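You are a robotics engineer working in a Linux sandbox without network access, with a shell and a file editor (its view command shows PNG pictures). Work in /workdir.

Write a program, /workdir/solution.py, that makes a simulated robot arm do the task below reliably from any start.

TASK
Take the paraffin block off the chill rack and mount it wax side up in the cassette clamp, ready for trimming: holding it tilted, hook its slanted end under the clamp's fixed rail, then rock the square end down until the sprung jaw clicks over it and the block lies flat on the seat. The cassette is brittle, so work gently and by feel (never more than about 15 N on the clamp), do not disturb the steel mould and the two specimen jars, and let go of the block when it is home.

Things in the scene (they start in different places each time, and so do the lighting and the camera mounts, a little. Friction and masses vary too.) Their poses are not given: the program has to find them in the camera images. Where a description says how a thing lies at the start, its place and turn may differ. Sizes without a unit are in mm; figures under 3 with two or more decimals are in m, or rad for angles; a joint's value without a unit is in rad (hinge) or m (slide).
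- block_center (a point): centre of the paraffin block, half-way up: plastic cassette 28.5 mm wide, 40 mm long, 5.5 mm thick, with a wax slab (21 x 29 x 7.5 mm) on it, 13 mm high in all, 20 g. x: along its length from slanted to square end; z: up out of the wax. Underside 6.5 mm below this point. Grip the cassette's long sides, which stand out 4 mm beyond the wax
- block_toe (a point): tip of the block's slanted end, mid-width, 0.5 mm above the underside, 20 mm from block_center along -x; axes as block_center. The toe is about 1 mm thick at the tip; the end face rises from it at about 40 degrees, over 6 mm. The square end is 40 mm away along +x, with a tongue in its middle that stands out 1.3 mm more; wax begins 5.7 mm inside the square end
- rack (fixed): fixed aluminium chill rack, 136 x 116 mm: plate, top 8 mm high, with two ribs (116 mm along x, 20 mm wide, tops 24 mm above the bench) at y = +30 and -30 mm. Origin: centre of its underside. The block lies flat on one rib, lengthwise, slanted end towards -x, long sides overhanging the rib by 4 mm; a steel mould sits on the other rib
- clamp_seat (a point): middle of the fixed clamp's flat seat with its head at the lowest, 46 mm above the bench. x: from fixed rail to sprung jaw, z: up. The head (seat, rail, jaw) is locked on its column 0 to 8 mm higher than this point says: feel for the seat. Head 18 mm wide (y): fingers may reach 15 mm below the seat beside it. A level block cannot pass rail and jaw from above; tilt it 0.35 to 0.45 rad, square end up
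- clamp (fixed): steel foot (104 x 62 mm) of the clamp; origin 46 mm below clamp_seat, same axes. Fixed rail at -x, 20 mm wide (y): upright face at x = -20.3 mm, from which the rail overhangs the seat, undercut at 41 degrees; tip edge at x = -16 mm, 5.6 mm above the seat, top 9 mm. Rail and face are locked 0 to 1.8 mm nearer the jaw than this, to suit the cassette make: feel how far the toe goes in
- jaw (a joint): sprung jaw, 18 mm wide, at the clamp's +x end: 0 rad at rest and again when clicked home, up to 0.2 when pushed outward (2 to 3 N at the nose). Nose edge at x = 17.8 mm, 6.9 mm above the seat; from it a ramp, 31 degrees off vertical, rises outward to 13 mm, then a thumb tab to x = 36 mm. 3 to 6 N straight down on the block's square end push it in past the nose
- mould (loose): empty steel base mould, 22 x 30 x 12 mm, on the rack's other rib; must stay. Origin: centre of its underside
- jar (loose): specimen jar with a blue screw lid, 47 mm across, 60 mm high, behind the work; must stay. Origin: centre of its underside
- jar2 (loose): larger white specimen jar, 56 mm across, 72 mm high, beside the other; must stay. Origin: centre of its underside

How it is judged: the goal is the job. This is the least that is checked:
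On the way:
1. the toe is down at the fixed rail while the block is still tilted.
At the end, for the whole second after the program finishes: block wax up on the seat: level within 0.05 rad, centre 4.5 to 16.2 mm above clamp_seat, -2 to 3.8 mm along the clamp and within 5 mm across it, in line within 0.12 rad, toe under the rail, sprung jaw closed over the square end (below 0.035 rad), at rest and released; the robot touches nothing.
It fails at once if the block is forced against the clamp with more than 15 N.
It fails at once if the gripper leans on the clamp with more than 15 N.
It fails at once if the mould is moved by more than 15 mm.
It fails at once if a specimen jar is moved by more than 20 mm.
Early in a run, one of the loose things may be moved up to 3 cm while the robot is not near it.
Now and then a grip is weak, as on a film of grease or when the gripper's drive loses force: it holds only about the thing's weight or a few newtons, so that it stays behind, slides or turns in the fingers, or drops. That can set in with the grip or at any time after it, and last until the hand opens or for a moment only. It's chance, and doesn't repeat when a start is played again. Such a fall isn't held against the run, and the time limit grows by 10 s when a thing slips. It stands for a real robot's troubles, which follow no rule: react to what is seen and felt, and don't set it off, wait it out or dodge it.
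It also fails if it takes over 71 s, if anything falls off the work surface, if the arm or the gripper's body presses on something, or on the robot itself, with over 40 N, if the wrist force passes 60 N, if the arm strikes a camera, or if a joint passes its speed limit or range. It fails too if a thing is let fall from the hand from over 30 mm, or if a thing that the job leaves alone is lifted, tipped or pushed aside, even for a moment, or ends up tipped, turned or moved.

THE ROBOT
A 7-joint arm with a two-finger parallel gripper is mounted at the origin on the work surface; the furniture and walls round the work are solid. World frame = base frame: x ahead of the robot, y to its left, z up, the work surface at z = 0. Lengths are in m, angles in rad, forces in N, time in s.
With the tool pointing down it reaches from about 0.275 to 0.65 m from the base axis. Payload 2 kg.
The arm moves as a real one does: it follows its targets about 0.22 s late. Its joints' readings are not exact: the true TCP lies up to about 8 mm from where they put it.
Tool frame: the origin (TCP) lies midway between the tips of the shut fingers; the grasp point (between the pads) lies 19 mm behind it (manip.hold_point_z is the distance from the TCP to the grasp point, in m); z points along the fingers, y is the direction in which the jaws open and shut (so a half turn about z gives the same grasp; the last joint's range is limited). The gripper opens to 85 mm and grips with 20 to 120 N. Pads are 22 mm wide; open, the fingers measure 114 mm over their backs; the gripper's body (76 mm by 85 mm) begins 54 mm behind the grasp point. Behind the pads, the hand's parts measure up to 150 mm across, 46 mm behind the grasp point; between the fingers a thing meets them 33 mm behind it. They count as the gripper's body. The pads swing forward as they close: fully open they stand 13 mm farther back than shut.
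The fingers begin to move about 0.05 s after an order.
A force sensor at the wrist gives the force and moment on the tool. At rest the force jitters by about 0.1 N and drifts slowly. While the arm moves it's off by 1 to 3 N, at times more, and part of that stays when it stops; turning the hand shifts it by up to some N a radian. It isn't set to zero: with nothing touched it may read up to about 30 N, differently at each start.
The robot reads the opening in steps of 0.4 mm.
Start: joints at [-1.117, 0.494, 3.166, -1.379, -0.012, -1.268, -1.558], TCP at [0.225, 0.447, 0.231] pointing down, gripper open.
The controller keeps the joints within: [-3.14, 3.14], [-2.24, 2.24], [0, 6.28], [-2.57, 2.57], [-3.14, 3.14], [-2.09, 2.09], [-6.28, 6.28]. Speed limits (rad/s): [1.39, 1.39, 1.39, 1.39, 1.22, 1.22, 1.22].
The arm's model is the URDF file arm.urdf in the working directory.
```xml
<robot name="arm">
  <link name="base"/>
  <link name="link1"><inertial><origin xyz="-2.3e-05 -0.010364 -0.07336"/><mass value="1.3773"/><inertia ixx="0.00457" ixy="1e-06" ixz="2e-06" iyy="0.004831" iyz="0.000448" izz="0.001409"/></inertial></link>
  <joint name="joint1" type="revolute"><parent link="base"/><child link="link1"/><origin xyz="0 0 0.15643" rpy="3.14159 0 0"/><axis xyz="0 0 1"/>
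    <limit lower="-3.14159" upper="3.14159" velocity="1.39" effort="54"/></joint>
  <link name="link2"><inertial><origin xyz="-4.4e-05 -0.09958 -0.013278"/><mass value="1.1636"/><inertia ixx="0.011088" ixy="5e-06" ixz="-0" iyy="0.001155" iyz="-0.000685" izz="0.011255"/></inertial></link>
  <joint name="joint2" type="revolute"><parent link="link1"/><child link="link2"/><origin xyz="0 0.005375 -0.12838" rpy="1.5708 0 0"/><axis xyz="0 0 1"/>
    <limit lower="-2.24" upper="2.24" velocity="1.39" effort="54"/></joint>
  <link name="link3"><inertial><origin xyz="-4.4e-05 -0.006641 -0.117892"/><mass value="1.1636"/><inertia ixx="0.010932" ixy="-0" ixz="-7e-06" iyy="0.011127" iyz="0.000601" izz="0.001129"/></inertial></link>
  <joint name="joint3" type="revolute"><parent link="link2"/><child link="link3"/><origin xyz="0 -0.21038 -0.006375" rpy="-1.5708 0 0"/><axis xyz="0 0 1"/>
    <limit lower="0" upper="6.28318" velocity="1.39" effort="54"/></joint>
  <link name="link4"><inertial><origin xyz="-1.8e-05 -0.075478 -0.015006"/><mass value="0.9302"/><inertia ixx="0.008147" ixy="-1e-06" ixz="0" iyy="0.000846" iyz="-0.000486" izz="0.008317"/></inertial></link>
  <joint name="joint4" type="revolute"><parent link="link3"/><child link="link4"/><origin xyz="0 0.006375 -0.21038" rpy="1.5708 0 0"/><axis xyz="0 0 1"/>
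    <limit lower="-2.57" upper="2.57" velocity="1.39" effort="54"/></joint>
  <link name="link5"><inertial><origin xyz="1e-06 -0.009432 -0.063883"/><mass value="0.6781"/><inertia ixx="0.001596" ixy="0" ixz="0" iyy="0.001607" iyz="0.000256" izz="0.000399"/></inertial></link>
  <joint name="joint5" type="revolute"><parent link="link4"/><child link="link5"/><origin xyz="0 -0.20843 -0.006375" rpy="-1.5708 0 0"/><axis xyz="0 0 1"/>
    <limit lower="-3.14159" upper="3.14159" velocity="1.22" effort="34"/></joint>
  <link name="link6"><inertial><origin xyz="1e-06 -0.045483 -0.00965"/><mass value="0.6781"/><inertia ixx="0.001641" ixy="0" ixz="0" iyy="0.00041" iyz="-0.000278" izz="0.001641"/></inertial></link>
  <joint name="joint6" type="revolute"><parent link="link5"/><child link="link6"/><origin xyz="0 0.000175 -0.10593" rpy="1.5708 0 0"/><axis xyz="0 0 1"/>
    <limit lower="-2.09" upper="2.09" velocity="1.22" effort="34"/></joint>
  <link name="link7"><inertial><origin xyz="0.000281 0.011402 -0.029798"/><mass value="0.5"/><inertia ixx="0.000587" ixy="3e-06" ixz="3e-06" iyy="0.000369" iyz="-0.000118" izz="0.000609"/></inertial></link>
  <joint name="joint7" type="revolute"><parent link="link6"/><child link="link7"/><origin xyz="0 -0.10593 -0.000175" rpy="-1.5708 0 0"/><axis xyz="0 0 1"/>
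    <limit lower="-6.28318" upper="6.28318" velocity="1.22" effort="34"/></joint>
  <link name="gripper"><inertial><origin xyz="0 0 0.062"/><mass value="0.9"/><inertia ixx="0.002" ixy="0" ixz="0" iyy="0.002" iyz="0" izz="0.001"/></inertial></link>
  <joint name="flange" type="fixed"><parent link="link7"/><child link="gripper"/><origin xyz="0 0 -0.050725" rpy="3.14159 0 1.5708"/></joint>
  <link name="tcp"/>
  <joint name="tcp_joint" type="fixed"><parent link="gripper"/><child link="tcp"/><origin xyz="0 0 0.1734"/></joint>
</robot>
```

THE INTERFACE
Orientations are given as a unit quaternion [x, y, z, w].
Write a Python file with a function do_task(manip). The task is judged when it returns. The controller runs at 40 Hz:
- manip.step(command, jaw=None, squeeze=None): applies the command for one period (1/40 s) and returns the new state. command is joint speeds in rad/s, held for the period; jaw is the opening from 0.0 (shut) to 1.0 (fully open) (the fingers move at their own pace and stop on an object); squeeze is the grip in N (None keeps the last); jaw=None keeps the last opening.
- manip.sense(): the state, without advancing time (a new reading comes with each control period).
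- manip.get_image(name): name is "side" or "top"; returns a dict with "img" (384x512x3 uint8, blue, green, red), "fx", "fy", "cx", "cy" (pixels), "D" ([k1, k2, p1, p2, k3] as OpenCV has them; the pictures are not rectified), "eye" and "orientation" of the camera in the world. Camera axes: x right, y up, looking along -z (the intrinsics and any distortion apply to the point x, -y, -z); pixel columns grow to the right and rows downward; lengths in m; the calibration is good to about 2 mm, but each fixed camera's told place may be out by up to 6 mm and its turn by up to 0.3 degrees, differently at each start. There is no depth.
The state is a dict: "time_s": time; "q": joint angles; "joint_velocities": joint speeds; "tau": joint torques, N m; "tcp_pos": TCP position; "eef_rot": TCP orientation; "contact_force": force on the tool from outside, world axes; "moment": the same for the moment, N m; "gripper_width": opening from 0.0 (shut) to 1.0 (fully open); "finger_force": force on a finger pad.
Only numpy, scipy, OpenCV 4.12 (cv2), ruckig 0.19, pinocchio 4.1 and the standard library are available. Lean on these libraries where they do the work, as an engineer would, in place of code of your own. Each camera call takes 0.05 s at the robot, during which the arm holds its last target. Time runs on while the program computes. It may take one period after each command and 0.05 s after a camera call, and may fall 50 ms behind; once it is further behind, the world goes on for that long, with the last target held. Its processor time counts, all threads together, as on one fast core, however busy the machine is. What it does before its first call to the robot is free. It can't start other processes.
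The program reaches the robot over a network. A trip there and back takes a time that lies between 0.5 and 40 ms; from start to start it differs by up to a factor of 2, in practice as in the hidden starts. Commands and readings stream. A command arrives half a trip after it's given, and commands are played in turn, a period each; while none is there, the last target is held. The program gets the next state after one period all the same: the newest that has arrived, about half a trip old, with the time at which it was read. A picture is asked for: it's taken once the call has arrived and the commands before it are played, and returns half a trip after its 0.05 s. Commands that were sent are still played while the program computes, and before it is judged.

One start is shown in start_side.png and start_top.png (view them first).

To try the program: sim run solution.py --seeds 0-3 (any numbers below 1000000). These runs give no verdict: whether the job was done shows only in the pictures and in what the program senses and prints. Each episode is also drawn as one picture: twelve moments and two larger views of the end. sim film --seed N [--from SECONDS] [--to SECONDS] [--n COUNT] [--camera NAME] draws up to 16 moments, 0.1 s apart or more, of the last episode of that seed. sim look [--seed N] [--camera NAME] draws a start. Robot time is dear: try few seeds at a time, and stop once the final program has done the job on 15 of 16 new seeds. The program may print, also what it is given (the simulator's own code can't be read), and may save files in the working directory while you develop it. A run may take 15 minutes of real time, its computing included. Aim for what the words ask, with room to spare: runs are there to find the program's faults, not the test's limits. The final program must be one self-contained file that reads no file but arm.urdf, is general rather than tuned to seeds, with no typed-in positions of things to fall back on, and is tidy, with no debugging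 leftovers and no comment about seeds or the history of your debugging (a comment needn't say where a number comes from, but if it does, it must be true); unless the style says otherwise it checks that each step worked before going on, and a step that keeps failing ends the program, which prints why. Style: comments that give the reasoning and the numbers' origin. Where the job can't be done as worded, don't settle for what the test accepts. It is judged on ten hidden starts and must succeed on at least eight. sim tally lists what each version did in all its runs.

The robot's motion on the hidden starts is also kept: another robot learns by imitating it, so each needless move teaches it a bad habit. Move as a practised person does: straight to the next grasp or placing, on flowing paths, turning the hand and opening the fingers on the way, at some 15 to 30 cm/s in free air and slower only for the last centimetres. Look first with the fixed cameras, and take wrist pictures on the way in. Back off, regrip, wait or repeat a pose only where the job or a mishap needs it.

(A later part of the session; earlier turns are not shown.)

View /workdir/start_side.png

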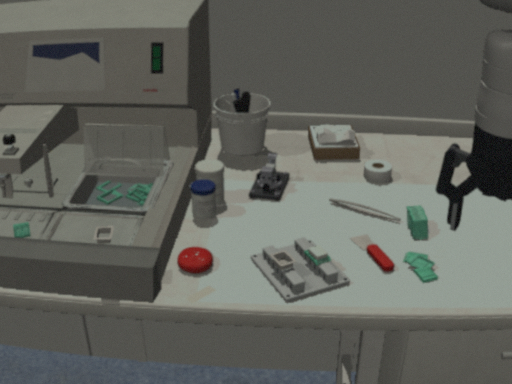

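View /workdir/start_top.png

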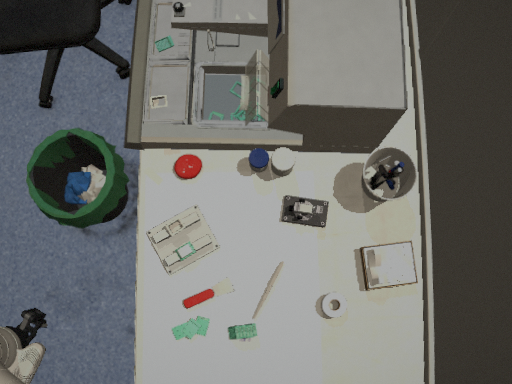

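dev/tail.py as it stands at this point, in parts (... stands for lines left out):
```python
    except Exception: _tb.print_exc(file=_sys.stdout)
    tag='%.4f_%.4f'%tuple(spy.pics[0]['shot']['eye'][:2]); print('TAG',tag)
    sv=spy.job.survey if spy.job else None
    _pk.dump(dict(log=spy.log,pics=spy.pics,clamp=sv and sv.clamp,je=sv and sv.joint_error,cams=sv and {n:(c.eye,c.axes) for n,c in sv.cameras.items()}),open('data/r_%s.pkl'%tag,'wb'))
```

```bash
cd /workdir; cp solution.py dev/v1_solution.py; cat > solution.py <<'E'
"""Take the paraffin block off the chill rack and mount it in the cassette clamp.

Cameras and joint readings are each out by up to a centimetre, and the fingers have only 5 mm
beside the clamp's head. So shape models of clamp foot, block and hand are fitted to the pictures,
and one Kalman filter (Survey) estimates the errors of both cameras and of the joints from them.
That brings the toe to within about 2 mm; seat, rail and jaw are then found by feel.

Poses: a thing's axes are turn(yaw, tilt). The hand's axes are taken like the block's (x along the
block, y across the jaws, z up towards the wrist), with their origin at the TCP. "Clamp axes" have
their origin at the middle of the lowest seat. Units are m, rad, N and s; shapes are listed in mm.
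"""
import cv2
import numpy as np
import pinocchio as pin
from ruckig import InputParameter, OutputParameter, Result, Ruckig, Synchronization
from scipy.spatial.transform import Rotation

MM = 1e-3
UP = np.array([0.0, 0.0, 1.0])

# The robot, from its description.
DT = 1 / 40
PICTURE_TIME = 0.05
REACH = (0.275, 0.65)
JOINT_SPEED = np.array([1.39] * 4 + [1.22] * 3)
FULL_OPENING = 85 * MM
# Not in the URDF: fitted to the joint torques of moves in free air, kg m^2.
ROTOR_INERTIA = np.array([0.6] * 4 + [0.3] * 3)

# The things, from the task's description.
LENGTH, WIDTH, HALF_HEIGHT = 40 * MM, 28.5 * MM, 6.5 * MM
TOE = np.array([-LENGTH / 2, 0, -HALF_HEIGHT])    # the edge that the block rocks on
ON_RIB = 24 * MM + HALF_HEIGHT                    # height of the block's centre on the rack
SEAT_LOWEST, SEAT_RANGE = 46 * MM, 8 * MM

# Choices.
TILT = 0.44            # near the top of the allowed 0.35 to 0.45: most room between rail and jaw
LANDING_X = -9 * MM    # the toe passes the rail's tip by 5 mm or more, and the underside clears the jaw
OPENING = 47 * MM      # 9 mm of room beside the block, and about as much beside the mould
GRIP_DEPTH = 7 * MM    # fingertips below the underside: half of what rack and clamp allow
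PICK_LEAN = -0.15      # leaning back at the grasp keeps the hand's body from hiding the tilted block
SQUEEZE = 50.0         # holds the block against the jaw's push, about 0.06 N m around the pads
TRAVEL_Z = 95 * MM     # fingertips pass over the 72 mm jar, even with a block that has slid down
LAST_START = 50.0      # a new try takes up to 20 s, and 71 s are allowed


class Failure(Exception):
    """The job cannot be finished."""


class Mishap(Exception):
    """A step went wrong, with the block resting on something: let go, look and try again."""


# ---------------------------------------------------------------------------------------- shapes

def turn(yaw, tilt=0.0):
    """Axes turned by yaw about the vertical, then tilted so that their +x rises."""
    c, s, ct, st = np.cos(yaw), np.sin(yaw), np.cos(tilt), np.sin(tilt)
    return np.array([[c * ct, -s, -c * st], [s * ct, c, -s * st], [st, 0.0, ct]])


def wrap(angle):
    return (angle + np.pi) % (2 * np.pi) - np.pi


def box(xs, ys, zs):
    return np.array([[x, y, z] for x in xs for y in ys for z in zs]) * MM


# Convex parts as corner points. The foot's thickness, the outer ends of rail and head and the
# tongue's width are measured in camera pictures; the rest is from the task's description.
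FOOT = box((-52, 52), (-31, 31), (0, 8))
HEAD = box((-30, 38), (-12, 12), (20, 62))
THUMB_TAB = box((26, 29, 32), (-4, 0, 4), (61,))
RAIL = box((-28, -15), (-10, 10), (0, 9))
CASSETTE = np.array([[x, y, z] for x, z in [(-20, -6.5), (-20, -5.5), (-14, -1), (20, -1), (20, -6.5)]
                     for y in (-14.25, 14.25)]) * MM
SLANT, RIM = slice(2, 6), slice(4, 8)    # the corners of the cassette's two upper faces
WAX = box((-14.7, 14.3), (-10.5, 10.5), (-1, 6.5))
TONGUE = box((20, 21.3), (-4, 4), (-6.5, -1))


def finger_setback(opening):
    """How far the fingertips stand behind the TCP: they swing on a 57.5 mm link, 13 mm in all."""
    return 57.2 * MM - np.sqrt((57.5 * MM) ** 2 - (opening / 2 - 5.7 * MM) ** 2)


def hand_parts(opening):
    """Convex parts of the fingers, and rough ones of the body that hides some of them.

    Each finger is a four-bar linkage laid out as on a Robotiq 2F-85, with the links' sizes fitted
    to the hand's outline in camera pictures. Points in the linkage's plane are written y + z j.
    """
    def link(*ends):
        ring = np.exp(1j * np.pi / 4 * np.arange(8))
        return np.array([[x, p.real, p.imag] for pivot, radius, half_depth in ends
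                         for p in pivot + radius * ring for x in (-half_depth, half_depth)]) * MM

    face, tip = opening / 2 / MM, finger_setback(opening) / MM
    inner_root, outer_root, crank, rod = 13.2 + 101.7j, 30.6 + 107.7j, 31.8, 47.0
    joint = face + 7.5 + (tip + 44) * 1j
    elbow = joint + 18.5 + 6.5j
    span = elbow - outer_root
    bend = np.arccos((crank ** 2 + abs(span) ** 2 - rod ** 2) / (2 * crank * abs(span)))
    knuckle = outer_root + crank * np.exp(1j * (np.angle(span) + bend))
    finger = [box((-10, 10), (face, face + 6.5), (tip, tip + 37.5)),
              box((-7, 7), (face + 6, face + 13), (tip + 7, tip + 42)),
              link((joint, 2, 13), (elbow, 6, 8.5)),
              link((inner_root, 5.5, 18.5), (joint, 5.5, 10.5)),
              link((elbow, 5.5, 12), (knuckle, 6, 12))]
    body = [box((-38, 38), (0, 40), (130, 175)), box((-30, 30), (0, 36), (82, 130)),
            link((outer_root, 9, 8), (knuckle - 6, 12, 8))]
    return [[part * [1, side, 1] for part in parts for side in (1, -1)] for parts in (finger, body)]


# ---------------------------------------------------------------------------------------- vision

class Camera:
    """A fixed camera. Survey corrects its place (eye) and turn (axes, as OpenCV has them)."""

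    def __init__(self, name, shot):
        self.name = name
        self.eye = np.array(shot["eye"], float)
        self.axes = Rotation.from_quat(shot["orientation"]).as_matrix() * [1, -1, -1]
        self.K = np.array([[shot["fx"], 0, shot["cx"]], [0, shot["fy"], shot["cy"]], [0, 0, 1]])
        self.D = np.array(shot["D"], float)

    def project(self, points):
        local = (np.reshape(points, (-1, 3)) - self.eye) @ self.axes
        return cv2.projectPoints(local, np.zeros(3), np.zeros(3), self.K, self.D)[0][:, 0]

    def on_plane(self, pixels, z):
        flat = cv2.undistortPoints(np.reshape(pixels, (-1, 1, 2)).astype(float), self.K, self.D)[:, 0]
        rays = np.c_[flat, np.ones(len(flat))] @ self.axes.T
        return self.eye + rays * ((z - self.eye[2]) / rays[:, 2:])

    def slope(self, point):
        """Pixels per metre that a point's image moves by, for each world axis."""
        uv = self.project(point + np.vstack([np.zeros(3), np.eye(3) * MM]))
        return (uv[1:] - uv[0]).T / MM


class Picture:
    """Brightness and greenness of a picture, with the joints and opening when it was taken."""

    def __init__(self, camera, image, q, opening):
        self.camera, self.q, self.opening = camera, q, opening
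        bgr = image.astype(np.float32)
        self.grey = cv2.cvtColor(bgr, cv2.COLOR_BGR2GRAY)
        # The brightest third of either view is mostly bench, which gives the light's colour.
        coarse = bgr[::6, ::6].reshape(-1, 3)
        white = np.median(coarse[coarse[:, 1] >= np.percentile(coarse[:, 1], 65)], axis=0)
        self.white = white.mean()
        # Zero for anything grey, about 0.2 for the green cassette in full light.
        self.green = cv2.transform(bgr, (np.array([-0.3, 1, -0.7]) / white)[None])

    def green_mask(self):
        return (self.green > 0.07).astype(np.uint8)


def sample(image, uv):
    uv = uv.astype(np.float32)
    return cv2.remap(image, uv[..., 0], uv[..., 1], cv2.INTER_LINEAR, borderMode=cv2.BORDER_REPLICATE)


def hull(uv):
    """Convex hull of some pixels: corner indices, and each edge's outward normal and offset."""
    index = cv2.convexHull(uv.astype(np.float32), returnPoints=False)[:, 0]
    edge = uv[np.r_[index[1:], index[0]]] - uv[index]
    normal = edge[:, ::-1] * [1, -1] / (np.hypot(*edge.T)[:, None] + 1e-9)
    return index, normal, np.sum(normal * uv[index], axis=1)


def outline(pic, parts, screens):
    """World points a pixel apart on the parts' joint outline, clear of the screens, and its normals."""
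    hulls, points, normals = [], [], []
    for k, part in enumerate([*parts, *screens]):
        uv = pic.camera.project(part)
        index, normal, offset = hull(uv)
        hulls.append((normal, offset))
        if k < len(parts):
            after = np.r_[index[1:], index[0]]
            ends = np.cumsum(np.hypot(*(uv[after] - uv[index]).T))
            along = np.interp(np.arange(0.5, ends[-1]), np.r_[0, ends], np.arange(len(index) + 1))
            i = along.astype(int)
            share = (along - i)[:, None]
            points.append(part[index[i]] * (1 - share) + part[after[i]] * share)
            normals.append(normal[i])
    points, normals = np.vstack(points), np.vstack(normals)
    uv = pic.camera.project(points)
    free = np.all((uv > 6) & (uv < np.array(pic.grey.shape[::-1]) - 7), axis=1)
    # An edge can be measured only with 2.5 pixels of background beside it.
    for normal, offset in hulls:
        for out in (0.3, 2.5):
            free &= (normal @ (uv + out * normals).T - offset[:, None]).max(axis=0) > 0
    return points[free], normals[free]


def edge_offsets(pic, uv, normals, darkest):
    """Pixels from each point out to the steepest rise from dark to light, and a weight for it."""
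    steps = np.arange(-3.5, 3.6, 0.5)
    profile = sample(pic.grey, uv[:, None] + steps[:, None] * normals[:, None])
    rise = profile[:, 3:] - profile[:, :-3]    # over 1.5 pixels, so centred 0.75 beyond its step
    k = np.clip(np.argmax(rise, axis=1), 1, rise.shape[1] - 2)
    rows = np.arange(len(uv))
    before, peak, after = (rise[rows, k + i] for i in (-1, 0, 1))
    offsets = steps[k] + 0.75 + 0.25 * (before - after) / np.minimum(before - 2 * peak + after, -1e-3)
    valid = (peak >= np.maximum(before, after)) & (profile[rows, k - 1] < darkest * pic.white)
    return offsets * valid, np.clip(peak / (0.2 * pic.white), 0, 1) * valid


def fit_outline(pic, points, normals, reach, darkest, pivot=None):
    """Lay an outline on a thing darker than `darkest` times the bench, up to `reach` pixels away.

    Returns the shift in pixels (then the turn about the vertical through `pivot`, if given) and
    which points found their edge. Edges, unlike a threshold, are not moved by shadows.
    """
    uv = pic.camera.project(points)
    moves = [np.broadcast_to(unit, uv.shape) for unit in np.eye(2)]
    if pivot is not None:
        moves.append((pic.camera.project(points + 0.01 * np.cross(UP, points - pivot)) - uv) / 0.01)
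    moves = np.stack(moves, -1)
    A = np.einsum("ni,nij->nj", normals, moves)

    # Whole pixels first: the shift with the most contrast across the outline.
    steps = np.arange(-reach, reach + 1)
    shifts = np.stack(np.meshgrid(steps, steps), -1).reshape(-1, 1, 2)
    inner, outer = (sample(pic.grey, (uv + side * normals)[::2] + shifts) + 5 for side in (-1.3, 1.3))
    x = np.zeros(A.shape[1])
    x[:2] = shifts[np.argmax(np.clip(np.log(outer / inner), -0.2, 0.7).sum(axis=1)), 0]

    # Then least squares, listening less and less to edges that belong to something else.
    for scale in (1.5, 1.0, 0.7, 0.7, 0.7):
        offsets, weights = edge_offsets(pic, uv + moves @ x, normals, darkest)
        weights = weights / (1 + (offsets / scale) ** 2) ** 2
        x += np.linalg.solve(A.T @ (weights[:, None] * A) + 0.1 * np.eye(len(x)), A.T @ (weights * offsets))
    return x, weights > 0.1


def rectangles(pic, mask, z, size, slack):
    """Place and direction of each blob within reach that measures `size` (mm) at height z."""
    for contour in cv2.findContours(mask.astype(np.uint8), cv2.RETR_LIST, cv2.CHAIN_APPROX_SIMPLE)[0]:
        if cv2.contourArea(contour, oriented=True) > -40:    # outer contours count negative
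            continue
        corners = pic.camera.on_plane(cv2.convexHull(contour), z)[:, :2] / MM
        centre, sides, angle = cv2.minAreaRect(corners.astype(np.float32))
        if REACH[0] < np.hypot(*centre) * MM < REACH[1] and np.abs(np.sort(sides)[::-1] - size).max() < slack:
            yield np.r_[np.array(centre) * MM, z], np.radians(angle) + (np.pi / 2 if sides[1] > sides[0] else 0)


def fit_foot(pic, place, yaw, reach):
    """Pixel of the clamp's origin, its yaw, and the share of the foot's outline that was found."""
    axes, place = turn(yaw), place * [1, 1, 0]
    points, normals = outline(pic, [FOOT @ axes.T + place], [HEAD @ axes.T + place])
    x, found = fit_outline(pic, points, normals, reach, 0.8, pivot=place)
    return pic.camera.project(place)[0] + x[:2], yaw + x[2], found.mean()


def find_clamp(top):
    """Origin and yaw of the clamp, from its dark foot."""
    fits = []
    for level in (0.6, 0.7, 0.5, 0.8, 0.4):    # how dark the foot is depends on the light
        guesses = rectangles(top, top.grey < level * top.white, 4 * MM, (104, 62), 12)
        fits += [fit_foot(top, place, yaw, 2) for place, yaw in guesses]
        if any(share > 0.85 for _, _, share in fits):
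            break
    pixel, yaw, share = max(fits, key=lambda fit: fit[2], default=(None, None, 0))
    if share < 0.5:
        raise Failure("the top camera does not show the clamp's foot")
    place = top.camera.on_plane(pixel, 0.0)[0]
    # The jaw's end has the bright thumb tab, the rail's end a black knob.
    ends = [sample(top.grey, top.camera.project(THUMB_TAB @ turn(end).T + place)[None]).mean()
            for end in (yaw, yaw + np.pi)]
    return place, wrap(yaw + np.pi * np.argmax(ends))


class BlockView:
    """The greenness in a window of a picture, to be compared with a drawing of the block.

    The green rim is only two pixels wide, so drawing it is more exact than finding its edges.
    """

    # Half the window (33 mm) and the lens blur (fitted to pictures of the block), in pixels.
    WINDOW_AND_BLUR = {"top": (14, 0.46), "side": (19, 0.7)}

    def __init__(self, pic, near, screens=()):
        self.camera = pic.camera
        half, self.blur = self.WINDOW_AND_BLUR[pic.camera.name]
        self.size = 2 * half + 1
        u, v = np.round(pic.camera.project(near)[0])
        self.seen = cv2.getRectSubPix(pic.green, (self.size, self.size), (u, v)).ravel()
        self.grid = np.mgrid[v - half:v + half + 1, u - half:u + half + 1][::-1].reshape(2, -1)
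        self.clear = np.ones(len(self.seen))
        for screen in screens:
            self.clear *= 1 - self.cover(pic.camera.project(screen))

    def cover(self, uv):
        """How much of each pixel a convex part covers."""
        _, normal, offset = hull(uv)
        return np.clip(0.5 - (normal @ self.grid - offset[:, None]).max(axis=0), 0, 1)

    def residual(self, centre, axes):
        """Picture minus drawing, scaled so that its squares sum to the unexplained share."""
        corners = self.camera.project(np.vstack([CASSETTE, WAX, TONGUE]) @ axes.T + centre)
        cassette, wax, tongue = np.split(corners, np.cumsum([len(CASSETTE), len(WAX)]))
        wax = self.clear * self.cover(wax)
        green = [np.minimum(1, self.cover(cassette) + self.cover(tongue)),
                 self.cover(cassette[RIM]), self.cover(cassette[SLANT])]
        layers = np.stack([layer * (self.clear - wax) for layer in green] + [wax], -1)
        layers = cv2.GaussianBlur(layers.reshape(self.size, self.size, -1), (5, 5), self.blur)
        # Each face is lit differently: solve for their shades, keeping them near the whole's.
        A = np.c_[layers.reshape(len(wax), -1), np.ones(len(wax))]
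        shades = np.linalg.solve(A.T @ A + np.diag([1e-3, 5, 5, 1, 0]), A.T @ self.seen)
        drawing = A @ shades if shades[0] > 0.02 else self.seen.mean()
        return (self.seen - drawing) / (self.seen.std() * self.size)


def fit_block(views, pose, x, steps, rounds=5):
    """Best parameters x for pose(x) = (centre, axes), and the share of the greenness left unexplained.

    `steps` are changes of x that move the drawing by about a pixel. A few Gauss-Newton rounds
    keep the time bounded, which matters because the arm may be moving.
    """
    def residual(x):
        return np.concatenate([view.residual(*pose(x)) for view in views])

    x, steps = np.array(x, float), np.array(steps)
    r = residual(x)
    for _ in range(rounds):
        J = np.stack([(residual(x + 0.2 * step) - r) / 0.2 for step in np.diag(steps)], -1)
        move = np.clip(-np.linalg.solve(J.T @ J + 1e-3 * np.eye(len(x)), J.T @ r), -1.5, 1.5)
        x = x + move * steps
        r = residual(x)
        if np.abs(move).max() < 0.1:
            break
    return x, r @ r / len(views)


def fit_on_rib(pic, centre, yaw, screens=(), rounds=5):
    """Centre, yaw and misfit of a block that lies flat at the height of the rack's ribs."""
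    x, misfit = fit_block([BlockView(pic, centre, screens)], lambda x: (np.r_[x[:2], ON_RIB], turn(x[2])),
                          [*centre[:2], yaw], (2 * MM, 2 * MM, 0.12), rounds)
    return np.r_[x[:2], ON_RIB], x[2], misfit


def find_block_on_rack(top):
    """Centre and direction (either way round) of the one green frame with wax in it."""
    mask = cv2.morphologyEx(top.green_mask(), cv2.MORPH_CLOSE, np.ones((3, 3)))
    fits = [fit_on_rib(top, *guess) for guess in rectangles(top, mask, ON_RIB, (40, 28.5), 9)]
    centre, yaw, misfit = min(fits, key=lambda fit: fit[2], default=(None, None, 1))
    if misfit > 0.4:    # the block leaves about 0.1
        raise Failure("the top camera does not show the block on the rack")
    return centre, yaw


def find_block_anywhere(top, side, clutter, screens):
    """Centre, yaw and tilt of a block that lies wax up, away from the other green things (`clutter`)."""
    def pose(x):
        return x[:3], turn(x[3], x[4]) @ Rotation.from_rotvec([x[5], 0, 0]).as_matrix()

    # Rail and jaw may cut the rim in two, so close gaps as wide as the wax (10 pixels).
    mask = cv2.morphologyEx(cv2.threshold(cv2.blur(top.green, (2, 2)), 0.04, 1, cv2.THRESH_BINARY)[1] * ~clutter,
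                            cv2.MORPH_CLOSE, np.ones((13, 13)))
    fits = []
    for place, direction in rectangles(top, mask, ON_RIB, (38, 28.5), 14):
        pixel = top.camera.project(place)
        for yaw in direction + np.pi / 2 * np.arange(4):
            # The top camera gives a ray; the side camera picks the height on it and a rough tilt.
            guesses = [np.r_[top.camera.on_plane(pixel, z)[0], yaw, tilt, 0]
                       for z in np.arange(6, 72, 4) * MM for tilt in (0.0, 0.3)]
            guess = min(guesses, key=lambda x: np.sum(BlockView(side, x[:3], screens).residual(*pose(x)) ** 2))
            views = [BlockView(pic, guess[:3], screens) for pic in (top, side)]
            fits.append(fit_block(views, pose, guess, [2 * MM] * 3 + [0.12] * 3, rounds=8))
    x, misfit = min(fits, key=lambda fit: fit[1], default=(None, 1))
    if misfit > 0.45 or max(abs(x[4]), abs(x[5])) > 0.7:
        raise Failure("the cameras do not show the block lying wax up within reach")
    return x[:3], wrap(x[3]), x[4]


# ----------------------------------------------------------------------------------------- robot

class Kinematics:
    """The arm's model."""

    def __init__(self):
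        self.model = pin.buildModelFromUrdf("arm.urdf")
        self.data = self.model.createData()
        self.tcp = self.model.getFrameId("tcp")

    def pose(self, q):
        pin.framesForwardKinematics(self.model, self.data, q)
        placement = self.data.oMf[self.tcp]
        return placement.translation.copy(), placement.rotation * [1, -1, -1]

    def jacobian(self, q):
        return pin.computeFrameJacobian(self.model, self.data, q, self.tcp, pin.LOCAL_WORLD_ALIGNED)

    def solve(self, q, place, axes):
        """The joint angles nearest to q that give a nearby pose."""
        for _ in range(3):
            now, now_axes = self.pose(q)
            J = self.jacobian(q)
            error = np.r_[place - now, pin.log3(axes @ now_axes.T)]
            q = q + J.T @ np.linalg.solve(J @ J.T + 1e-6 * np.eye(6), error)
        return q

    def outside_wrench(self, before, after):
        """Force and moment at the TCP: the part of the joint torques that the motion does not explain.

        This stays within about 0.2 N while the arm moves and turns. The wrist sensor is then off
        by 1 to 3 N, as much as the forces that are wanted here.
        """
        q, v, tau = ((before[key] + after[key]) / 2 for key in ("q", "joint_velocities", "tau"))
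        a = (after["joint_velocities"] - before["joint_velocities"]) / (after["time_s"] - before["time_s"])
        needed = pin.rnea(self.model, self.data, q, v, a) + ROTOR_INERTIA * a
        return np.linalg.lstsq(self.jacobian(q).T, needed - tau, rcond=None)[0]


class Survey:
    """Kalman filter for both cameras' poses, the joints' errors and the places of clamp and block."""

    CAMERAS = {"top": 0, "side": 6}
    JOINTS, CLAMP, BLOCK = slice(12, 19), slice(19, 21), slice(21, 23)

    def __init__(self, kin):
        self.kin, self.cameras, self.last_q = kin, {}, None
        self.joint_error, self.clamp, self.block = np.zeros(7), np.zeros(3), np.zeros(3)
        # Spreads for errors of up to 6 mm and 0.3 degrees (cameras) and about 8 mm at the TCP
        # (joints); nothing is known about the things' places.
        self.cov = np.diag(np.array(([3.5 * MM] * 3 + [0.003] * 3) * 2 + [0.004] * 7 + [0.1] * 4) ** 2)

    def update(self, camera, point, pixel, columns, motion, noise):
        """Take in that `point`, which moves by `motion` with the states `columns`, was seen at `pixel`."""
        moves = np.zeros((3, len(self.cov)))
        k = self.CAMERAS[camera.name]
        moves[:, k:k + 6] = np.hstack([-np.eye(3), pin.skew(point - camera.eye)])
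        moves[:, columns] = motion
        H = camera.slope(point) @ moves
        surprise = pixel - camera.project(point)[0]
        spread = H @ self.cov @ H.T + noise
        if surprise @ np.linalg.solve(spread, surprise) > 5 ** 2:    # a wrong match, not an error
            return False
        gain = self.cov @ H.T @ np.linalg.inv(spread)
        self.cov = self.cov - gain @ H @ self.cov
        step = gain @ surprise
        for name, k in self.CAMERAS.items():
            self.cameras[name].eye += step[k:k + 3]
            self.cameras[name].axes = pin.exp3(step[k + 3:k + 6]) @ self.cameras[name].axes
        self.joint_error += step[self.JOINTS]
        self.clamp[:2] += step[self.CLAMP]
        self.block[:2] += step[self.BLOCK]
        return True

    def see_thing(self, camera, point, columns, pixel):
        """Take in the pixel of clamp or block; their fits are good to about 0.3 pixels."""
        return self.update(camera, point, pixel, columns, np.eye(3, 2), 0.3 ** 2 * np.eye(2))

    def block_moved(self, centre):
        self.block = centre
        self.cov[self.BLOCK] = self.cov[:, self.BLOCK] = 0

    def hand_in(self, pic):
        """The parts of fingers and body in the world, when the picture was taken."""
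        place, axes = self.kin.pose(pic.q + self.joint_error)
        return [[part @ axes.T + place for part in parts] for parts in hand_parts(pic.opening)]

    def near_finger(self, pic):
        """The parts of the finger on the camera's side, which may hide some of the block."""
        place, axes = self.kin.pose(pic.q + self.joint_error)
        return self.hand_in(pic)[0][int((pic.camera.eye - place) @ axes[:, 1] < 0)::2]

    def see_hand(self, pic, reach=6, screens=()):
        """Find the fingers up to `reach` pixels from where they should be. Returns whether that worked."""
        fingers, body = self.hand_in(pic)
        points, normals = outline(pic, fingers, [*body, *screens])
        if len(points) < 25:
            return False
        shift, found = fit_outline(pic, points, normals, reach, 0.55)
        if found.sum() < max(25, 0.4 * len(found)):
            return False
        if self.last_q is not None:    # a joint's error need not be the same all along its range
            self.cov[self.JOINTS, self.JOINTS] += np.diag((0.003 * (pic.q - self.last_q)) ** 2)
        self.last_q = pic.q
        point, q = points[found].mean(axis=0), pic.q + self.joint_error
        J = self.kin.jacobian(q)
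        motion = J[:3] - pin.skew(point - self.kin.pose(q)[0]) @ J[3:]
        # The model is good to about 0.3 pixels, and an edge tells nothing along its own length.
        noise = 0.3 ** 2 * np.eye(2) + 3 * np.linalg.inv(normals[found].T @ normals[found] + 0.01 * np.eye(2))
        return self.update(pic.camera, point, pic.camera.project(point)[0] + shift, self.JOINTS, motion, noise)


class Arm:
    """Moves the hand's target pose (x, y, z, yaw, tilt), corrected by the survey, and reads the senses."""

    def __init__(self, manip, kin, survey):
        self.manip, self.kin, self.survey = manip, kin, survey
        self.planner, self.plan, self.planned = Ruckig(5, DT), InputParameter(5), OutputParameter(5)
        self.plan.synchronization = Synchronization.Phase
        # Full speed in about half a second, without a jolt.
        self.plan.max_acceleration = [0.6] * 3 + [2.5, 1.2]
        self.plan.max_jerk = [3.0] * 3 + [12.0, 6.0]
        self.state = manip.sense()
        self.q = self.state["q"].copy()    # the joints' targets
        self.trim = np.zeros(7)            # the part of the joints' errors that is already allowed for
        self.flip = np.ones(3)             # the hand may be used either way round
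        self.jaw, self.holding = FULL_OPENING, False
        self.wrench, self.tare = np.zeros(6), np.zeros(6)
        self.relax()

    @property
    def opening(self):
        return self.state["gripper_width"] * FULL_OPENING

    def hand(self):
        """Where the hand really is, which is about 0.22 s behind its target."""
        place, axes = self.kin.pose(self.state["q"] + self.trim)
        return place, axes * self.flip

    def put(self, pose):
        """Set the target itself, ending any planned move."""
        self.pose, self.moving = pose, False
        self.plan.current_position = self.plan.target_position = list(pose)
        self.plan.current_velocity = self.plan.current_acceleration = [0.0] * 5

    def relax(self):
        """Put the target where the hand is: the quickest way to stop, or to take off a load."""
        place, axes = self.hand()
        self.put(np.r_[place, np.arctan2(axes[1, 0], axes[0, 0]), np.arcsin(axes[2, 0])])

    def wrist_turn(self, place, yaw):
        """What is left for the last joint of a turn to `yaw`, after the base has swung to `place`."""
        return wrap(yaw - self.pose[3] - np.arctan2(place[1], place[0]) + np.arctan2(self.pose[1], self.pose[0]))

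    def face(self, place, yaw):
        """Of the two equal grasps, choose the one for which the wrist turns less."""
        if abs(self.wrist_turn(place, yaw)) > np.pi / 2:
            self.flip = self.flip * [-1, -1, 1]
            self.put(self.pose * [1, 1, 1, 1, -1] + [0, 0, 0, np.pi, 0])

    def aim(self, place, yaw, tilt, speed):
        """Start a move, or bend the present one smoothly towards a new goal."""
        wrist = self.wrist_turn(place, yaw)
        swing = wrap(np.arctan2(place[1], place[0]) - np.arctan2(self.pose[1], self.pose[0]))
        self.plan.target_position = [*place, self.pose[3] + swing + wrist, tilt]
        way = np.abs(place - self.pose[:3]) + 1e-9
        self.plan.max_velocity = [speed * way.max() / np.linalg.norm(way)] * 3 + [1.2, 0.5]
        self.plan.minimum_duration = abs(wrist) / 0.7    # keeps the last joint below its 1.22 rad/s
        self.moving = True

    def to_go(self):
        return np.linalg.norm(np.array(self.plan.target_position[:3]) - self.pose[:3])

    def step(self):
        """One control period."""
        if self.moving:
            self.moving = self.planner.update(self.plan, self.planned) == Result.Working
            self.planned.pass_to_input(self.plan)
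            self.pose = np.array(self.planned.new_position)
        goal = self.kin.solve(self.q + self.trim, self.pose[:3], turn(*self.pose[3:]) * self.flip)
        self.trim += 0.15 * (self.survey.joint_error - self.trim)    # ease corrections in
        speeds = (goal - self.trim - self.q) / DT
        speeds /= max(1.0, np.abs(speeds / JOINT_SPEED).max() / 0.88)
        self.q = self.q + speeds * DT
        before = self.state
        self.state = self.manip.step(speeds, jaw=self.jaw / FULL_OPENING, squeeze=SQUEEZE)
        if 0 < self.state["time_s"] - before["time_s"] < 2.5 * DT:
            self.wrench += 0.6 * (self.kin.outside_wrench(before, self.state) - self.tare - self.wrench)
        if self.holding and self.opening < 17 * MM:    # narrower than even the wax
            raise Mishap("the block slipped out of the fingers")

    def run(self, until=0.0, guard=np.inf):
        """Go on until the target is within `until` of its goal; stop if `guard` newtons are felt."""
        while self.moving and self.to_go() >= until:
            self.step()
            if np.linalg.norm(self.wrench[:3]) > guard:
                self.relax()
                raise Mishap("the hand met something in its way")

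    def arrive(self, within, guard=np.inf):
        """Finish the move and let the hand catch up with its target."""
        self.run(guard=guard)
        for _ in range(round(1 / DT)):
            if np.linalg.norm(self.hand()[0] - self.pose[:3]) < within:
                break
            self.step()

    def set_jaw(self, opening):
        """Move the fingers until they are there, or have rested on something for 0.075 s."""
        self.jaw, pressing = opening, 0
        for _ in range(round(1 / DT)):
            self.step()
            pressing += opening < self.opening and self.state["finger_force"] > 1
            if pressing > 3 or abs(self.opening - opening) < MM:
                break

    def zero_force(self):
        self.tare, self.wrench = self.tare + self.wrench, np.zeros(6)

    def look(self, name):
        """Take a picture. It shows the arm as it was one picture time before the state that follows."""
        before = self.state
        shot = self.manip.get_image(name)
        self.state = after = self.manip.sense()
        back = PICTURE_TIME / max(after["time_s"] - before["time_s"], PICTURE_TIME)
        camera = self.survey.cameras.setdefault(name, Camera(name, shot))
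        return Picture(camera, shot["img"], after["q"] + back * (before["q"] - after["q"]), self.opening)


# ------------------------------------------------------------------------------------------- job

class Job:
    """The steps of the task, and what is known about block and clamp."""

    def __init__(self, manip):
        kin = Kinematics()
        self.survey = Survey(kin)
        self.arm = Arm(manip, kin, self.survey)
        self.clamp_yaw = self.block_yaw = self.block_tilt = 0.0
        self.clutter = None                # top-view mask of the green things that are not the block
        self.lies = "rack"                 # where the block is: on the "rack", in the "clamp" or "astray"
        self.seat = SEAT_RANGE / 2         # the seat's height in clamp axes, until it has been felt
        self.held, self.pitch = np.zeros(3), 0.0    # the block's centre and tilt in the hand's axes
        self.heel = 0.0                    # upward force on the square end

    # Geometry.

    def from_clamp(self, points):
        return points @ turn(self.clamp_yaw).T + self.survey.clamp + SEAT_LOWEST * UP

    def to_clamp(self, points):
        return (points - self.survey.clamp - SEAT_LOWEST * UP) @ turn(self.clamp_yaw)

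    def toe_in_hand(self):
        return self.held + turn(0, self.pitch) @ TOE

    def toe(self):
        """Where the held block's toe is, in clamp axes."""
        place, axes = self.arm.hand()
        return self.to_clamp(place + axes @ self.toe_in_hand())

    def force(self):
        """The force on the hand, in clamp axes."""
        return self.arm.wrench[:3] @ turn(self.clamp_yaw)

    def rail(self):
        return self.from_clamp(RAIL + self.seat * UP)

    # Looking.

    def first_look(self):
        """Find clamp and block, and tie both cameras and the arm together."""
        survey = self.survey
        top, side = self.arm.look("top"), self.arm.look("side")
        survey.clamp, self.clamp_yaw = find_clamp(top)
        survey.block, direction = find_block_on_rack(top)
        for point, columns in ((survey.clamp, survey.CLAMP), (survey.block, survey.BLOCK)):
            survey.see_thing(top.camera, point, columns, top.camera.project(point)[0])
        clutter = cv2.dilate(top.green_mask(), np.ones((7, 7)))
        block_pixel = np.round(top.camera.project(survey.block)[0]).astype(int)
        self.clutter = cv2.circle(clutter, block_pixel.tolist(), 18, 0, -1) > 0

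        # The cameras may disagree by 2 x (6 mm + 0.3 degrees), which is 13 pixels from the side.
        pixel, _, share = fit_foot(side, survey.clamp, self.clamp_yaw, 13)
        if share < 0.3 or not survey.see_thing(side.camera, survey.clamp, survey.CLAMP, pixel):
            raise Failure("the side camera does not show the clamp where the top camera does")

        # Slanted and square end differ little, so let both cameras judge both ways round.
        ends = [[fit_on_rib(pic, survey.block, yaw) for pic in (top, side)] for yaw in (direction, direction + np.pi)]
        (_, top_yaw, _), (centre, side_yaw, _) = min(ends, key=lambda fits: fits[0][2] * fits[1][2])
        self.block_yaw = (top_yaw + side_yaw) / 2
        survey.see_thing(side.camera, survey.block, survey.BLOCK, side.camera.project(centre)[0])
        for pic in (top, side):
            survey.see_hand(pic, reach=10)

    def check_rack(self, side):
        """Make sure that the block is still where it was, or follow it up to 3 cm along its rib."""
        survey, screens = self.survey, self.survey.near_finger(side)
        centre, yaw, misfit = fit_on_rib(side, survey.block, self.block_yaw, screens)
        if misfit < 0.35 and np.linalg.norm(centre - survey.block) < 3 * MM and abs(yaw - self.block_yaw) < 0.15:
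            return
        guesses = [survey.block + turn(self.block_yaw)[:, 0] * along * MM for along in range(-30, 31, 6)]
        guess = min(guesses, key=lambda guess: fit_on_rib(side, guess, self.block_yaw, screens, rounds=0)[2])
        centre, yaw, misfit = fit_on_rib(side, guess, self.block_yaw, screens, rounds=8)
        # One camera cannot tell a block that fell off its rib from one that lies nearer to it.
        if misfit > 0.35 or abs((centre - survey.block) @ turn(self.block_yaw)[:, 1]) > 7 * MM:
            self.lies = "astray"
            raise Mishap("the block is no longer on its rib")
        survey.block_moved(centre)
        self.block_yaw = yaw

    def check_hold(self, side):
        """Correct the block's pose in the hand if it has slid down or turned. Returns whether it has."""
        place, axes = self.survey.kin.pose(side.q + self.survey.joint_error)
        axes = axes * self.arm.flip
        centre = place + axes @ self.held

        def pose(x):
            return centre - x[0] * UP, axes @ turn(0, self.pitch + x[1])

        view = [BlockView(side, centre, self.survey.near_finger(side))]
        fits = [fit_block(view, pose, (drop * MM, 0), (2 * MM, 0.12), rounds=0) for drop in range(0, 20, 3)]
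        (drop, turned), misfit = fit_block(view, pose, min(fits, key=lambda fit: fit[1])[0], (2 * MM, 0.12))
        # Shadows on the rim fake up to 2 mm and 0.2 rad, but then hardly improve the fit.
        if misfit > 0.6 * fits[0][1] or (abs(drop) < 2.5 * MM and abs(turned) < 0.2):
            return False
        self.held = self.held - drop * axes[2] * [1, 0, 1]
        self.pitch = np.clip(self.pitch + turned, -0.2, 0.9)    # keeps the hand within 0.65 rad of upright
        return True

    def check_home(self, toe):
        """Does the block lie where the fingers left it, and level? On the jaw it would be tilted 0.25 rad."""
        def pose(x):
            axes = turn(self.clamp_yaw, x[2])
            return self.from_clamp(toe + [0, x[0], x[1]]) - axes @ TOE, axes

        side = self.arm.look("side")
        view = BlockView(side, pose([0, 0, 0])[0], [self.rail()])
        x, misfit = fit_block([view], pose, (0, 0, 0.05), (2 * MM, 2 * MM, 0.12))
        if misfit > 0.8 or np.abs(x[:2]).max() > 5 * MM or x[2] > 0.17:
            raise Mishap("the block does not look seated")

    def search(self):
        """Draw the arm back out of the top camera's way and find the block again."""
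        arm = self.arm
        back = arm.pose[:2] * (REACH[0] + 0.05) / np.linalg.norm(arm.pose[:2])
        arm.aim(np.r_[back, TRAVEL_Z + 0.02], arm.pose[3], 0.0, 0.25)
        arm.arrive(10 * MM)
        centre, yaw, tilt = find_block_anywhere(arm.look("top"), arm.look("side"), self.clutter, [self.rail()])
        toe = self.to_clamp(centre + turn(yaw, tilt) @ TOE)
        # The toe on the seat: not beyond the rail's face (-20.3 mm) or on its top, give or take 3 mm.
        seated = toe[0] > -24 * MM and abs(toe[1]) < 8 * MM and -4 * MM < toe[2] < SEAT_RANGE + 3 * MM
        if seated and np.linalg.norm(toe) < 30 * MM and abs(np.sin(yaw - self.clamp_yaw)) < 0.3:
            # It went in toe first, and closing the fingers will centre it and line it up.
            if np.cos(yaw - self.clamp_yaw) < 0:
                tilt = -tilt
            self.lies, yaw = "clamp", self.clamp_yaw
            centre = self.from_clamp(self.to_clamp(centre) * [1, 0, 1])
        else:
            self.lies = "astray"
        self.survey.block_moved(centre)
        self.block_yaw, self.block_tilt = yaw, tilt

    # Moving.

    def aim_grasp(self, height, speed):
        """Aim at the grasp, or at `height` above it, with the pads' middle on the cassette's middle."""
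        lean = PICK_LEAN if self.lies == "rack" else np.clip(self.block_tilt, -0.3, 0.3) * (self.lies == "clamp")
        middle = self.survey.block - turn(self.block_yaw, self.block_tilt)[:, 2] * 3.75 * MM
        tips = middle - turn(self.block_yaw, lean)[:, 2] * (2.75 * MM + GRIP_DEPTH)
        self.arm.aim(tips + height * UP, self.block_yaw, lean, speed)
        return tips

    def reach(self):
        """Bring the open fingers down beside the cassette, looking on the way."""
        arm, survey = self.arm, self.survey
        arm.face(survey.block, self.block_yaw)
        arm.jaw = OPENING
        self.aim_grasp(max(TRAVEL_Z - survey.block[2] + HALF_HEIGHT + GRIP_DEPTH, 45 * MM), 0.28)
        if arm.to_go() > 0.3:
            # Nearer than 0.2 m the forearm hides the fingers from above.
            arm.run(until=0.22)
            survey.see_hand(arm.look("top"))
        arm.run(until=30 * MM)
        # At 28 mm the fingertips are still above wax and mould. The picture is taken before the
        # hand gets there, so it need not stop, and the near finger does not yet hide the block.
        self.aim_grasp(28 * MM, 0.15)
        arm.run(until=8 * MM)
        side = arm.look("side")
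        survey.see_hand(side)
        if self.lies != "rack":
            return self.feel_down()
        expected = survey.block.copy()
        self.check_rack(side)
        if np.linalg.norm(survey.block - expected) > 3 * MM:
            self.aim_grasp(28 * MM, 0.15)
            arm.arrive(3 * MM)
        self.aim_grasp(0, 0.09)
        arm.arrive(2.5 * MM, guard=5.0)

    def feel_down(self):
        """Lower the fingers beside a block that may lie on the bench, until they are deep enough or touch."""
        arm = self.arm
        depth = self.aim_grasp(GRIP_DEPTH + 9 * MM, 0.05)[2]
        arm.arrive(2 * MM, guard=3.0)
        arm.zero_force()
        while arm.hand()[0][2] > depth and arm.wrench[2] < 1.0:
            arm.put(arm.pose - [0, 0, 8 * MM * DT, 0, 0])
            arm.step()
        touched = arm.wrench[2] >= 1.0
        arm.relax()
        if touched:    # the fingertips swing forward as they close: make room for that
            rise = finger_setback(OPENING) - finger_setback(WIDTH) + 0.5 * MM
            arm.aim(arm.pose[:3] + rise * UP, *arm.pose[3:], 0.03)
            arm.arrive(0.3 * MM)

    def grip(self):
        """Close on the cassette, anew if the pads feel weak, and note how it lies in the hand."""
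        arm = self.arm
        for _ in range(3):
            arm.set_jaw(0.0)
            if abs(arm.opening - WIDTH) > 3 * MM:    # the pads give by about 1 mm
                raise Mishap("the fingers did not close on the cassette's sides")
            if arm.state["finger_force"] > 0.7 * SQUEEZE:
                break
            print("The grip feels weak: gripping again.")
            arm.set_jaw(WIDTH + 10 * MM)
        place, axes = arm.hand()
        self.held = (self.survey.block - place) @ axes * [1, 0, 1]
        self.pitch = self.block_tilt - np.arcsin(axes[2, 0])
        arm.holding = True

    def aim_toe(self, z, speed):
        """Aim the tilted block's toe at height z (clamp axes) over its landing place."""
        lean = TILT - self.pitch
        toe = self.from_clamp(np.array([LANDING_X, 0, z]))
        self.arm.aim(toe - turn(self.clamp_yaw, lean) @ self.toe_in_hand(), self.clamp_yaw, lean, speed)

    def carry(self):
        """Lift, swing over to the clamp while tilting, and check hand and block on the way down."""
        arm, survey = self.arm, self.survey
        if self.lies == "astray":    # it may be caught under something
            arm.aim(arm.pose[:3] + 8 * MM * UP, *arm.pose[3:], 0.015)
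            arm.run(until=MM, guard=5.0)
        arm.aim(np.r_[arm.pose[:2], max(TRAVEL_Z, arm.pose[2] + 45 * MM)], *arm.pose[3:], 0.2)
        arm.run(until=30 * MM)
        self.aim_toe(TRAVEL_Z - SEAT_LOWEST, 0.28)
        arm.run(until=70 * MM)
        self.lies = "astray"
        arm.run(until=25 * MM)
        survey.see_hand(arm.look("top"))
        # The rail's top may be as high as 17 mm: look while the toe is still well above it.
        self.aim_toe(26 * MM, 0.12)
        arm.run(until=4 * MM)
        side = arm.look("side")
        place, axes = arm.hand()
        block = (np.vstack([CASSETTE, WAX]) @ turn(0, self.pitch).T + self.held) @ axes.T + place
        if not survey.see_hand(side, screens=[block]):
            print("The fingers were not found over the clamp: relying on the earlier sightings.")
        if self.check_hold(side):
            print("The block has shifted in the fingers.")
            self.aim_toe(26 * MM, 0.1)
            arm.arrive(2 * MM)
            self.aim_toe(SEAT_RANGE + 9 * MM, 0.05)
        else:
            self.aim_toe(SEAT_RANGE + 4 * MM, 0.06)
        arm.arrive(2.5 * MM, guard=3.0)

    # Feeling.

    def nudge(self, velocity, rock=0.0):
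        """One period: move the toe at `velocity` (clamp axes) and lower the square end at `rock` rad/s."""
        arm, offset = self.arm, self.toe_in_hand()
        toe = arm.pose[:3] + turn(*arm.pose[3:]) @ offset + turn(self.clamp_yaw) @ velocity * DT
        yaw, lean = arm.pose[3], arm.pose[4] - rock * DT
        arm.put(np.r_[toe - turn(yaw, lean) @ offset, yaw, lean])
        arm.step()
        # The moment about the toe, over the block's length, is the force on the square end.
        axes = arm.hand()[1]
        moment = arm.wrench[3:] - np.cross(axes @ offset, arm.wrench[:3])
        self.heel += 0.3 * (-moment @ axes[:, 1] / LENGTH - self.heel)

    def give(self, along, down):
        """The toe's velocity that makes it press with `along` newtons to the rail and `down` to the seat.

        The arm's stiffness measures about 2 N/mm along the clamp and 5 N/mm downward, so these
        gains (mm/s per N) settle in about 0.2 s, slow enough for the force's delay of under 0.1 s.
        """
        return np.clip((self.force() - [along, 0, down]) * [2.5, 0.7, 1.3] * MM, -6 * MM, 6 * MM)

    def check_toe(self):
        """A toe that seems to sink into seat or rail means that the block is sliding in the fingers."""
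        x, _, z = self.toe()
        if z < self.seat - 4 * MM or x < -25 * MM:
            raise Mishap("the block slides in the fingers")

    def land(self):
        """Lower the toe until it touches the seat. At 5 mm/s the arm's lag presses with less than 5 N."""
        self.arm.zero_force()
        self.seat, self.heel = 0.0, 0.0
        while self.force()[2] < 0.7:
            self.nudge(-5 * MM * UP)
            self.check_toe()
        self.nudge(0.5 * MM / DT * UP)    # take back half of the target's lead
        self.seat = self.toe()[2]
        if self.arm.opening < WIDTH - 4 * MM:
            raise Mishap("the block has slid down and is held by its wax")

    def tilt_up(self):
        """Raise the square end of a block gripped in the clamp. Returns False if the jaw holds it down."""
        self.arm.zero_force()
        self.seat, self.heel, rate = self.toe()[2], 0.0, 0.0
        while self.arm.pose[4] + self.pitch < TILT:
            rate = min(rate + 0.6 * DT, 0.2)
            self.nudge(self.give(0.0, 1.0 + min(self.heel, 0)), -rate)
            self.check_toe()
            if self.heel < -3.5:    # the nose's friction alone accounts for up to 2.5 N
                return False
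        self.seat = self.toe()[2]
        return True

    def hook(self):
        """Slide the toe along the seat until the rail stops it."""
        while True:
            self.nudge(self.give(0.0, 1.5) * [0, 1, 1] - [7 * MM, 0, 0])
            self.check_toe()
            along, _, down = self.force()
            # Friction measures about 0.6 of the load. The tilted toe stops at -18 to -16 mm, so
            # well short of that only a much firmer stop counts.
            if along > (1.2 + 0.8 * max(down, 0) if self.toe()[0] < -13 * MM else 4.0):
                break
        self.nudge(np.array([0.5 * MM / DT, 0, 0]))    # take back some of the target's lead

    def rock(self):
        """Rock the square end down, past the jaw and onto the seat, keeping the toe in its corner.

        The force on the square end rises to 3 to 6 N on the jaw's ramp, falls to nothing when the
        jaw clicks over, and rises again on the seat. That order, not the hand's angle, says that
        the block is home, because it may have turned a little in the fingers.
        """
        arm = self.arm
        free, peak, least, rate = self.heel, 0.0, np.inf, 0.0
        while True:
            tilt = arm.pose[4] + self.pitch
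            if tilt > TILT - 0.06:    # still clear of the jaw, which begins near 0.3 rad
                free += 0.15 * (self.heel - free)
            load = self.heel - free
            peak = max(peak, load)
            if peak > 1.8 and load < peak - 1.5:
                least = min(least, load)
            if load > least + 2.0 and tilt < 0.17:
                return
            if tilt < -0.17 or load > 8.0:
                raise Mishap("the jaw did not click over the block")
            # Creep up to level, so that the arm's lag does not lever the toe against the rail.
            rate = min(rate + 0.8 * DT, np.clip(4 * tilt, 0.06, 0.24))
            # Press with what the jaw takes plus 1.5 N for the toe; the jaw helps to push the toe in.
            share = np.clip(load, 0, 6)
            self.nudge(self.give(2.0 - 0.25 * share, 1.5 + share), rate)
            self.check_toe()

    def let_go(self):
        """Take the load off, open the fingers and rise clear."""
        arm = self.arm
        arm.holding = False
        if not arm.moving:
            arm.relax()
        if arm.opening > 17 * MM:
            arm.set_jaw(max(WIDTH + 13 * MM, arm.opening))
        arm.jaw = OPENING
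        arm.aim(np.r_[arm.pose[:2], max(TRAVEL_Z, arm.pose[2])], *arm.pose[3:], 0.18)
        arm.arrive(8 * MM)

    def mount(self):
        """One try, from wherever the block lies."""
        self.reach()
        self.grip()
        if self.lies == "clamp":
            if not self.tilt_up():
                print("The jaw already holds the block down.")
                return self.let_go()
        else:
            self.carry()
            self.land()
        self.hook()
        self.rock()
        toe = self.toe()
        self.let_go()
        self.check_home(toe)


def do_task(manip):
    job = Job(manip)
    try:
        job.first_look()
        while True:
            try:
                job.mount()
                print("The block is mounted.")
                return
            except Mishap as mishap:
                print(f"Mishap: {mishap}.")
                job.let_go()
                if job.arm.state["time_s"] > LAST_START:
                    raise Failure(f"no time is left for another try after {mishap}") from None
                if job.lies != "rack":
                    job.search()
    except Failure as failure:
        print(f"Giving up: {failure}.")
E
cat > dev/tail.py <<'E'


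import pickle as _pk, traceback as _tb, sys as _sys, os as _os
_do = do_task
np.set_printoptions(suppress=True, precision=2)
_FAULT = open('dev/fault.txt').read().split() if _os.path.exists('dev/fault.txt') else []
def _trace(cls, name, show):
    f = getattr(cls, name)
    def g(self, *a, **k):
        r = f(self, *a, **k); print('   #', name, show(self, r, *a)); return r
    setattr(cls, name, g)
_t = lambda j: '%.2f' % j.arm.state['time_s']
_trace(Job, 'first_look', lambda j, r: (_t(j), j.survey.block / MM, round(float(j.block_yaw), 2), j.survey.clamp / MM, round(float(j.clamp_yaw), 2)))
_trace(Job, 'search', lambda j, r: (_t(j), j.lies, j.survey.block / MM, j.to_clamp(j.survey.block) / MM, round(float(j.block_yaw), 2), round(float(j.block_tilt), 2)))
_trace(Job, 'grip', lambda j, r: (_t(j), j.held / MM, round(j.arm.opening / MM, 1), round(j.arm.state['finger_force'])))
for _n in ('land', 'tilt_up', 'hook', 'rock'):
    _trace(Job, _n, lambda j, r: (_t(j), j.toe() / MM, round(float(np.arcsin(j.arm.hand()[1][2, 0]) + j.pitch), 3), round(j.arm.state['finger_force'])))
_up = Survey.update
def _update(s, cam, point, pixel, cols, m, n):
    d = pixel - cam.project(point)[0]; r = _up(s, cam, point, pixel, cols, m, n)
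    if cols.start == 12: print('   # see', cam.name, d, r)
    return r
Survey.update = _update
_fb = fit_block
def fit_block(v, p, x, st, rounds=5):
    r = _fb(v, p, x, st, rounds); n = _sys._getframe(1).f_code.co_name
    if n == 'fit_on_rib': n = _sys._getframe(2).f_code.co_name
    if n.startswith('check') and (rounds or n == 'check_hold' and x[0] == 0) or n == 'find_block_anywhere': print('   # fit', n, r[0] / np.where(np.array(st) < .01, MM, 1), '%.3f' % r[1])
    return r
class _Spy:
    def __init__(s, m): s.m=m; s.log=[]; s.pics=[]; s.hold_point_z=m.hold_point_z; s.job=None; s.fault=None
    def sense(s): return s.m.sense()
    def step(s, c, **k):
        f=_sys._getframe(1); names=[]
        while f is not None and len(names)<8:
            o=f.f_locals.get('self')
            if isinstance(o, Job): s.job=o; names.append(f.f_code.co_name)
            f=f.f_back
        j=s.job
        if _FAULT and s.fault is None and _FAULT[0] in names and sum(_FAULT[0] in l['where'] for l in s.log)*DT >= float(_FAULT[1]):
            s.fault=len(s.log); print('   # FAULT', _FAULT, _t(j))
        if s.fault is not None and s.fault >= 0:
            if k['jaw'] > 0 or (len(s.log)-s.fault)*DT > float(_FAULT[3]): s.fault=-1
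            else: k['jaw']=float(_FAULT[2])/85
        r=s.m.step(c, **k)
        s.log.append(dict(r, cmd=np.array(c), where=names, pose=j.arm.pose.copy(), w=j.arm.wrench.copy(), jaw=k.get('jaw'), toe=j.toe(), f=j.force(), cy=j.clamp_yaw, hand=j.arm.hand(), pitch=j.pitch, toff=j.toe_in_hand(), heel=j.heel))
        return r
    def get_image(s, n):
        a=s.m.sense(); r=s.m.get_image(n); s.pics.append(dict(name=n, shot=r, before=a, s=s.m.sense(), i=len(s.log), where=_sys._getframe(2).f_code.co_name)); return r
def do_task(manip):
    spy=_Spy(manip)
    try: _do(spy)
    except Exception: _tb.print_exc(file=_sys.stdout)
    tag='%.4f_%.4f'%tuple(spy.pics[0]['shot']['eye'][:2]); print('TAG',tag)
    j=spy.job; sv=j.survey if j else None
    _pk.dump(dict(log=spy.log,pics=spy.pics,clamp=sv and sv.clamp,cy=j and j.clamp_yaw,seat=j and j.seat,clutter=j and j.clutter,je=sv and sv.joint_error,cams=sv and {n:(c.eye,c.axes) for n,c in sv.cameras.items()}),open('data/r_%s.pkl'%tag,'wb'))
E
sed -i 's/| grep -v "${2:-^$}"/| grep -v "${2:-^$}" | grep -v "TAG\\|printed:" | sed "s\/array\/\/g; s\/(forces.*limit)\/\/"/' dev/run.sh; dev/run.sh 8-10
```

```text
seed 8: ran (15.81 s)
  peaks : {'wrist_N': 4.16, 'joint_speed': 0.47}
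       # see top [ 2.29 -2.03] True
       # see side [-1.5   0.37] True
       # first_look ('0.10', ([459.79, 117.76,  30.5 ]), 5.44, ([ 528.92, -123.29,    0.  ]), -1.67)
       # see top [ 0.47 -0.  ] True
       # see side [ 0.35 -0.98] True
       # fit check_rack [461.95 118.75   5.45] 0.185
       # grip ('3.85', ([-0.66, -0.  , 12.95]), 27.0, 49)
       # see top [0.57 0.73] True
       # see side [0.22 0.6 ] True
       # fit check_hold [0. 0.] 0.503
       # fit check_hold [ 2.48 -0.01] 0.380
       # land ('8.71', ([-8.97, -0.02,  3.89]), 0.44, 51)
       # hook ('10.56', ([-18.85,   0.21,   4.  ]), 0.442, 51)
       # rock ('13.46', ([-20.66,   0.36,   4.15]), -0.022, 52)
       # fit check_home [ 0.4  -2.71 -0.02] 0.584
    The block is mounted.
seed 9: ran (15.42 s)
  peaks : {'wrist_N': 4.33, 'joint_speed': 0.36}
       # see top [-1.86 -5.14] True
       # see side [-1.83  1.97] True
       # first_look ('0.10', ([504.71, 164.55,  30.5 ]), 5.55, ([539.92, -83.28,   0.  ]), -1.46)
       # see top [0.02 0.01] True
       # see side [ 0.63 -0.09] True
       # fit check_rack [505.43 164.29   5.55] 0.081
       # grip ('3.75', ([-0.65, -0.  , 12.94]), 27.0, 49)
       # see top [-0.24  0.52] True
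       # see side [0.   0.44] True
       # fit check_hold [0. 0.] 0.171
       # fit check_hold [-0.4   0.02] 0.167
       # land ('8.47', ([-8.98, -0.03,  4.58]), 0.44, 49)
       # hook ('10.32', ([-18.91,   0.  ,   4.67]), 0.442, 49)
       # rock ('13.07', ([-21.7 ,   0.16,   5.34]), -0.012, 50)
       # fit check_home [ 0.04  0.62 -0.02] 0.203
    The block is mounted.
seed 10: ran (15.1 s)
  peaks : {'wrist_N': 5.09, 'joint_speed': 0.83}
       # see top [-0.7  -2.85] True
       # see side [-0.61  1.57] True
       # first_look ('0.10', ([503.42,  58.77,  30.5 ]), 5.79, ([ 458.85, -116.02,    0.  ]), -1.86)
       # see top [0.6  0.01] True
       # see side [0.46 0.38] True
       # fit check_rack [504.35  59.37   5.79] 0.065
       # grip ('3.83', ([-0.68,  0.  , 12.93]), 27.0, 49)
       # see top [0.28 0.64] True
       # see side [ 0.35 -0.21] True
       # fit check_hold [0. 0.] 0.179
       # fit check_hold [ 0.45 -0.11] 0.161
       # land ('8.60', ([-8.98, -0.03,  5.31]), 0.44, 49)
       # hook ('10.12', ([-16.76,   0.1 ,   5.41]), 0.442, 49)
       # rock ('12.75', ([-19.94,   0.21,   5.9 ]), -0.006, 50)
       # fit check_home [ 0.01  0.92 -0.01] 0.287
    The block is mounted.
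seed 8 drawn, picture: /workdir/pics/film_33_8.png
seed 9 drawn, picture: /workdir/pics/film_33_9.png
seed 10 drawn, picture: /workdir/pics/film_33_10.png
3 run
```

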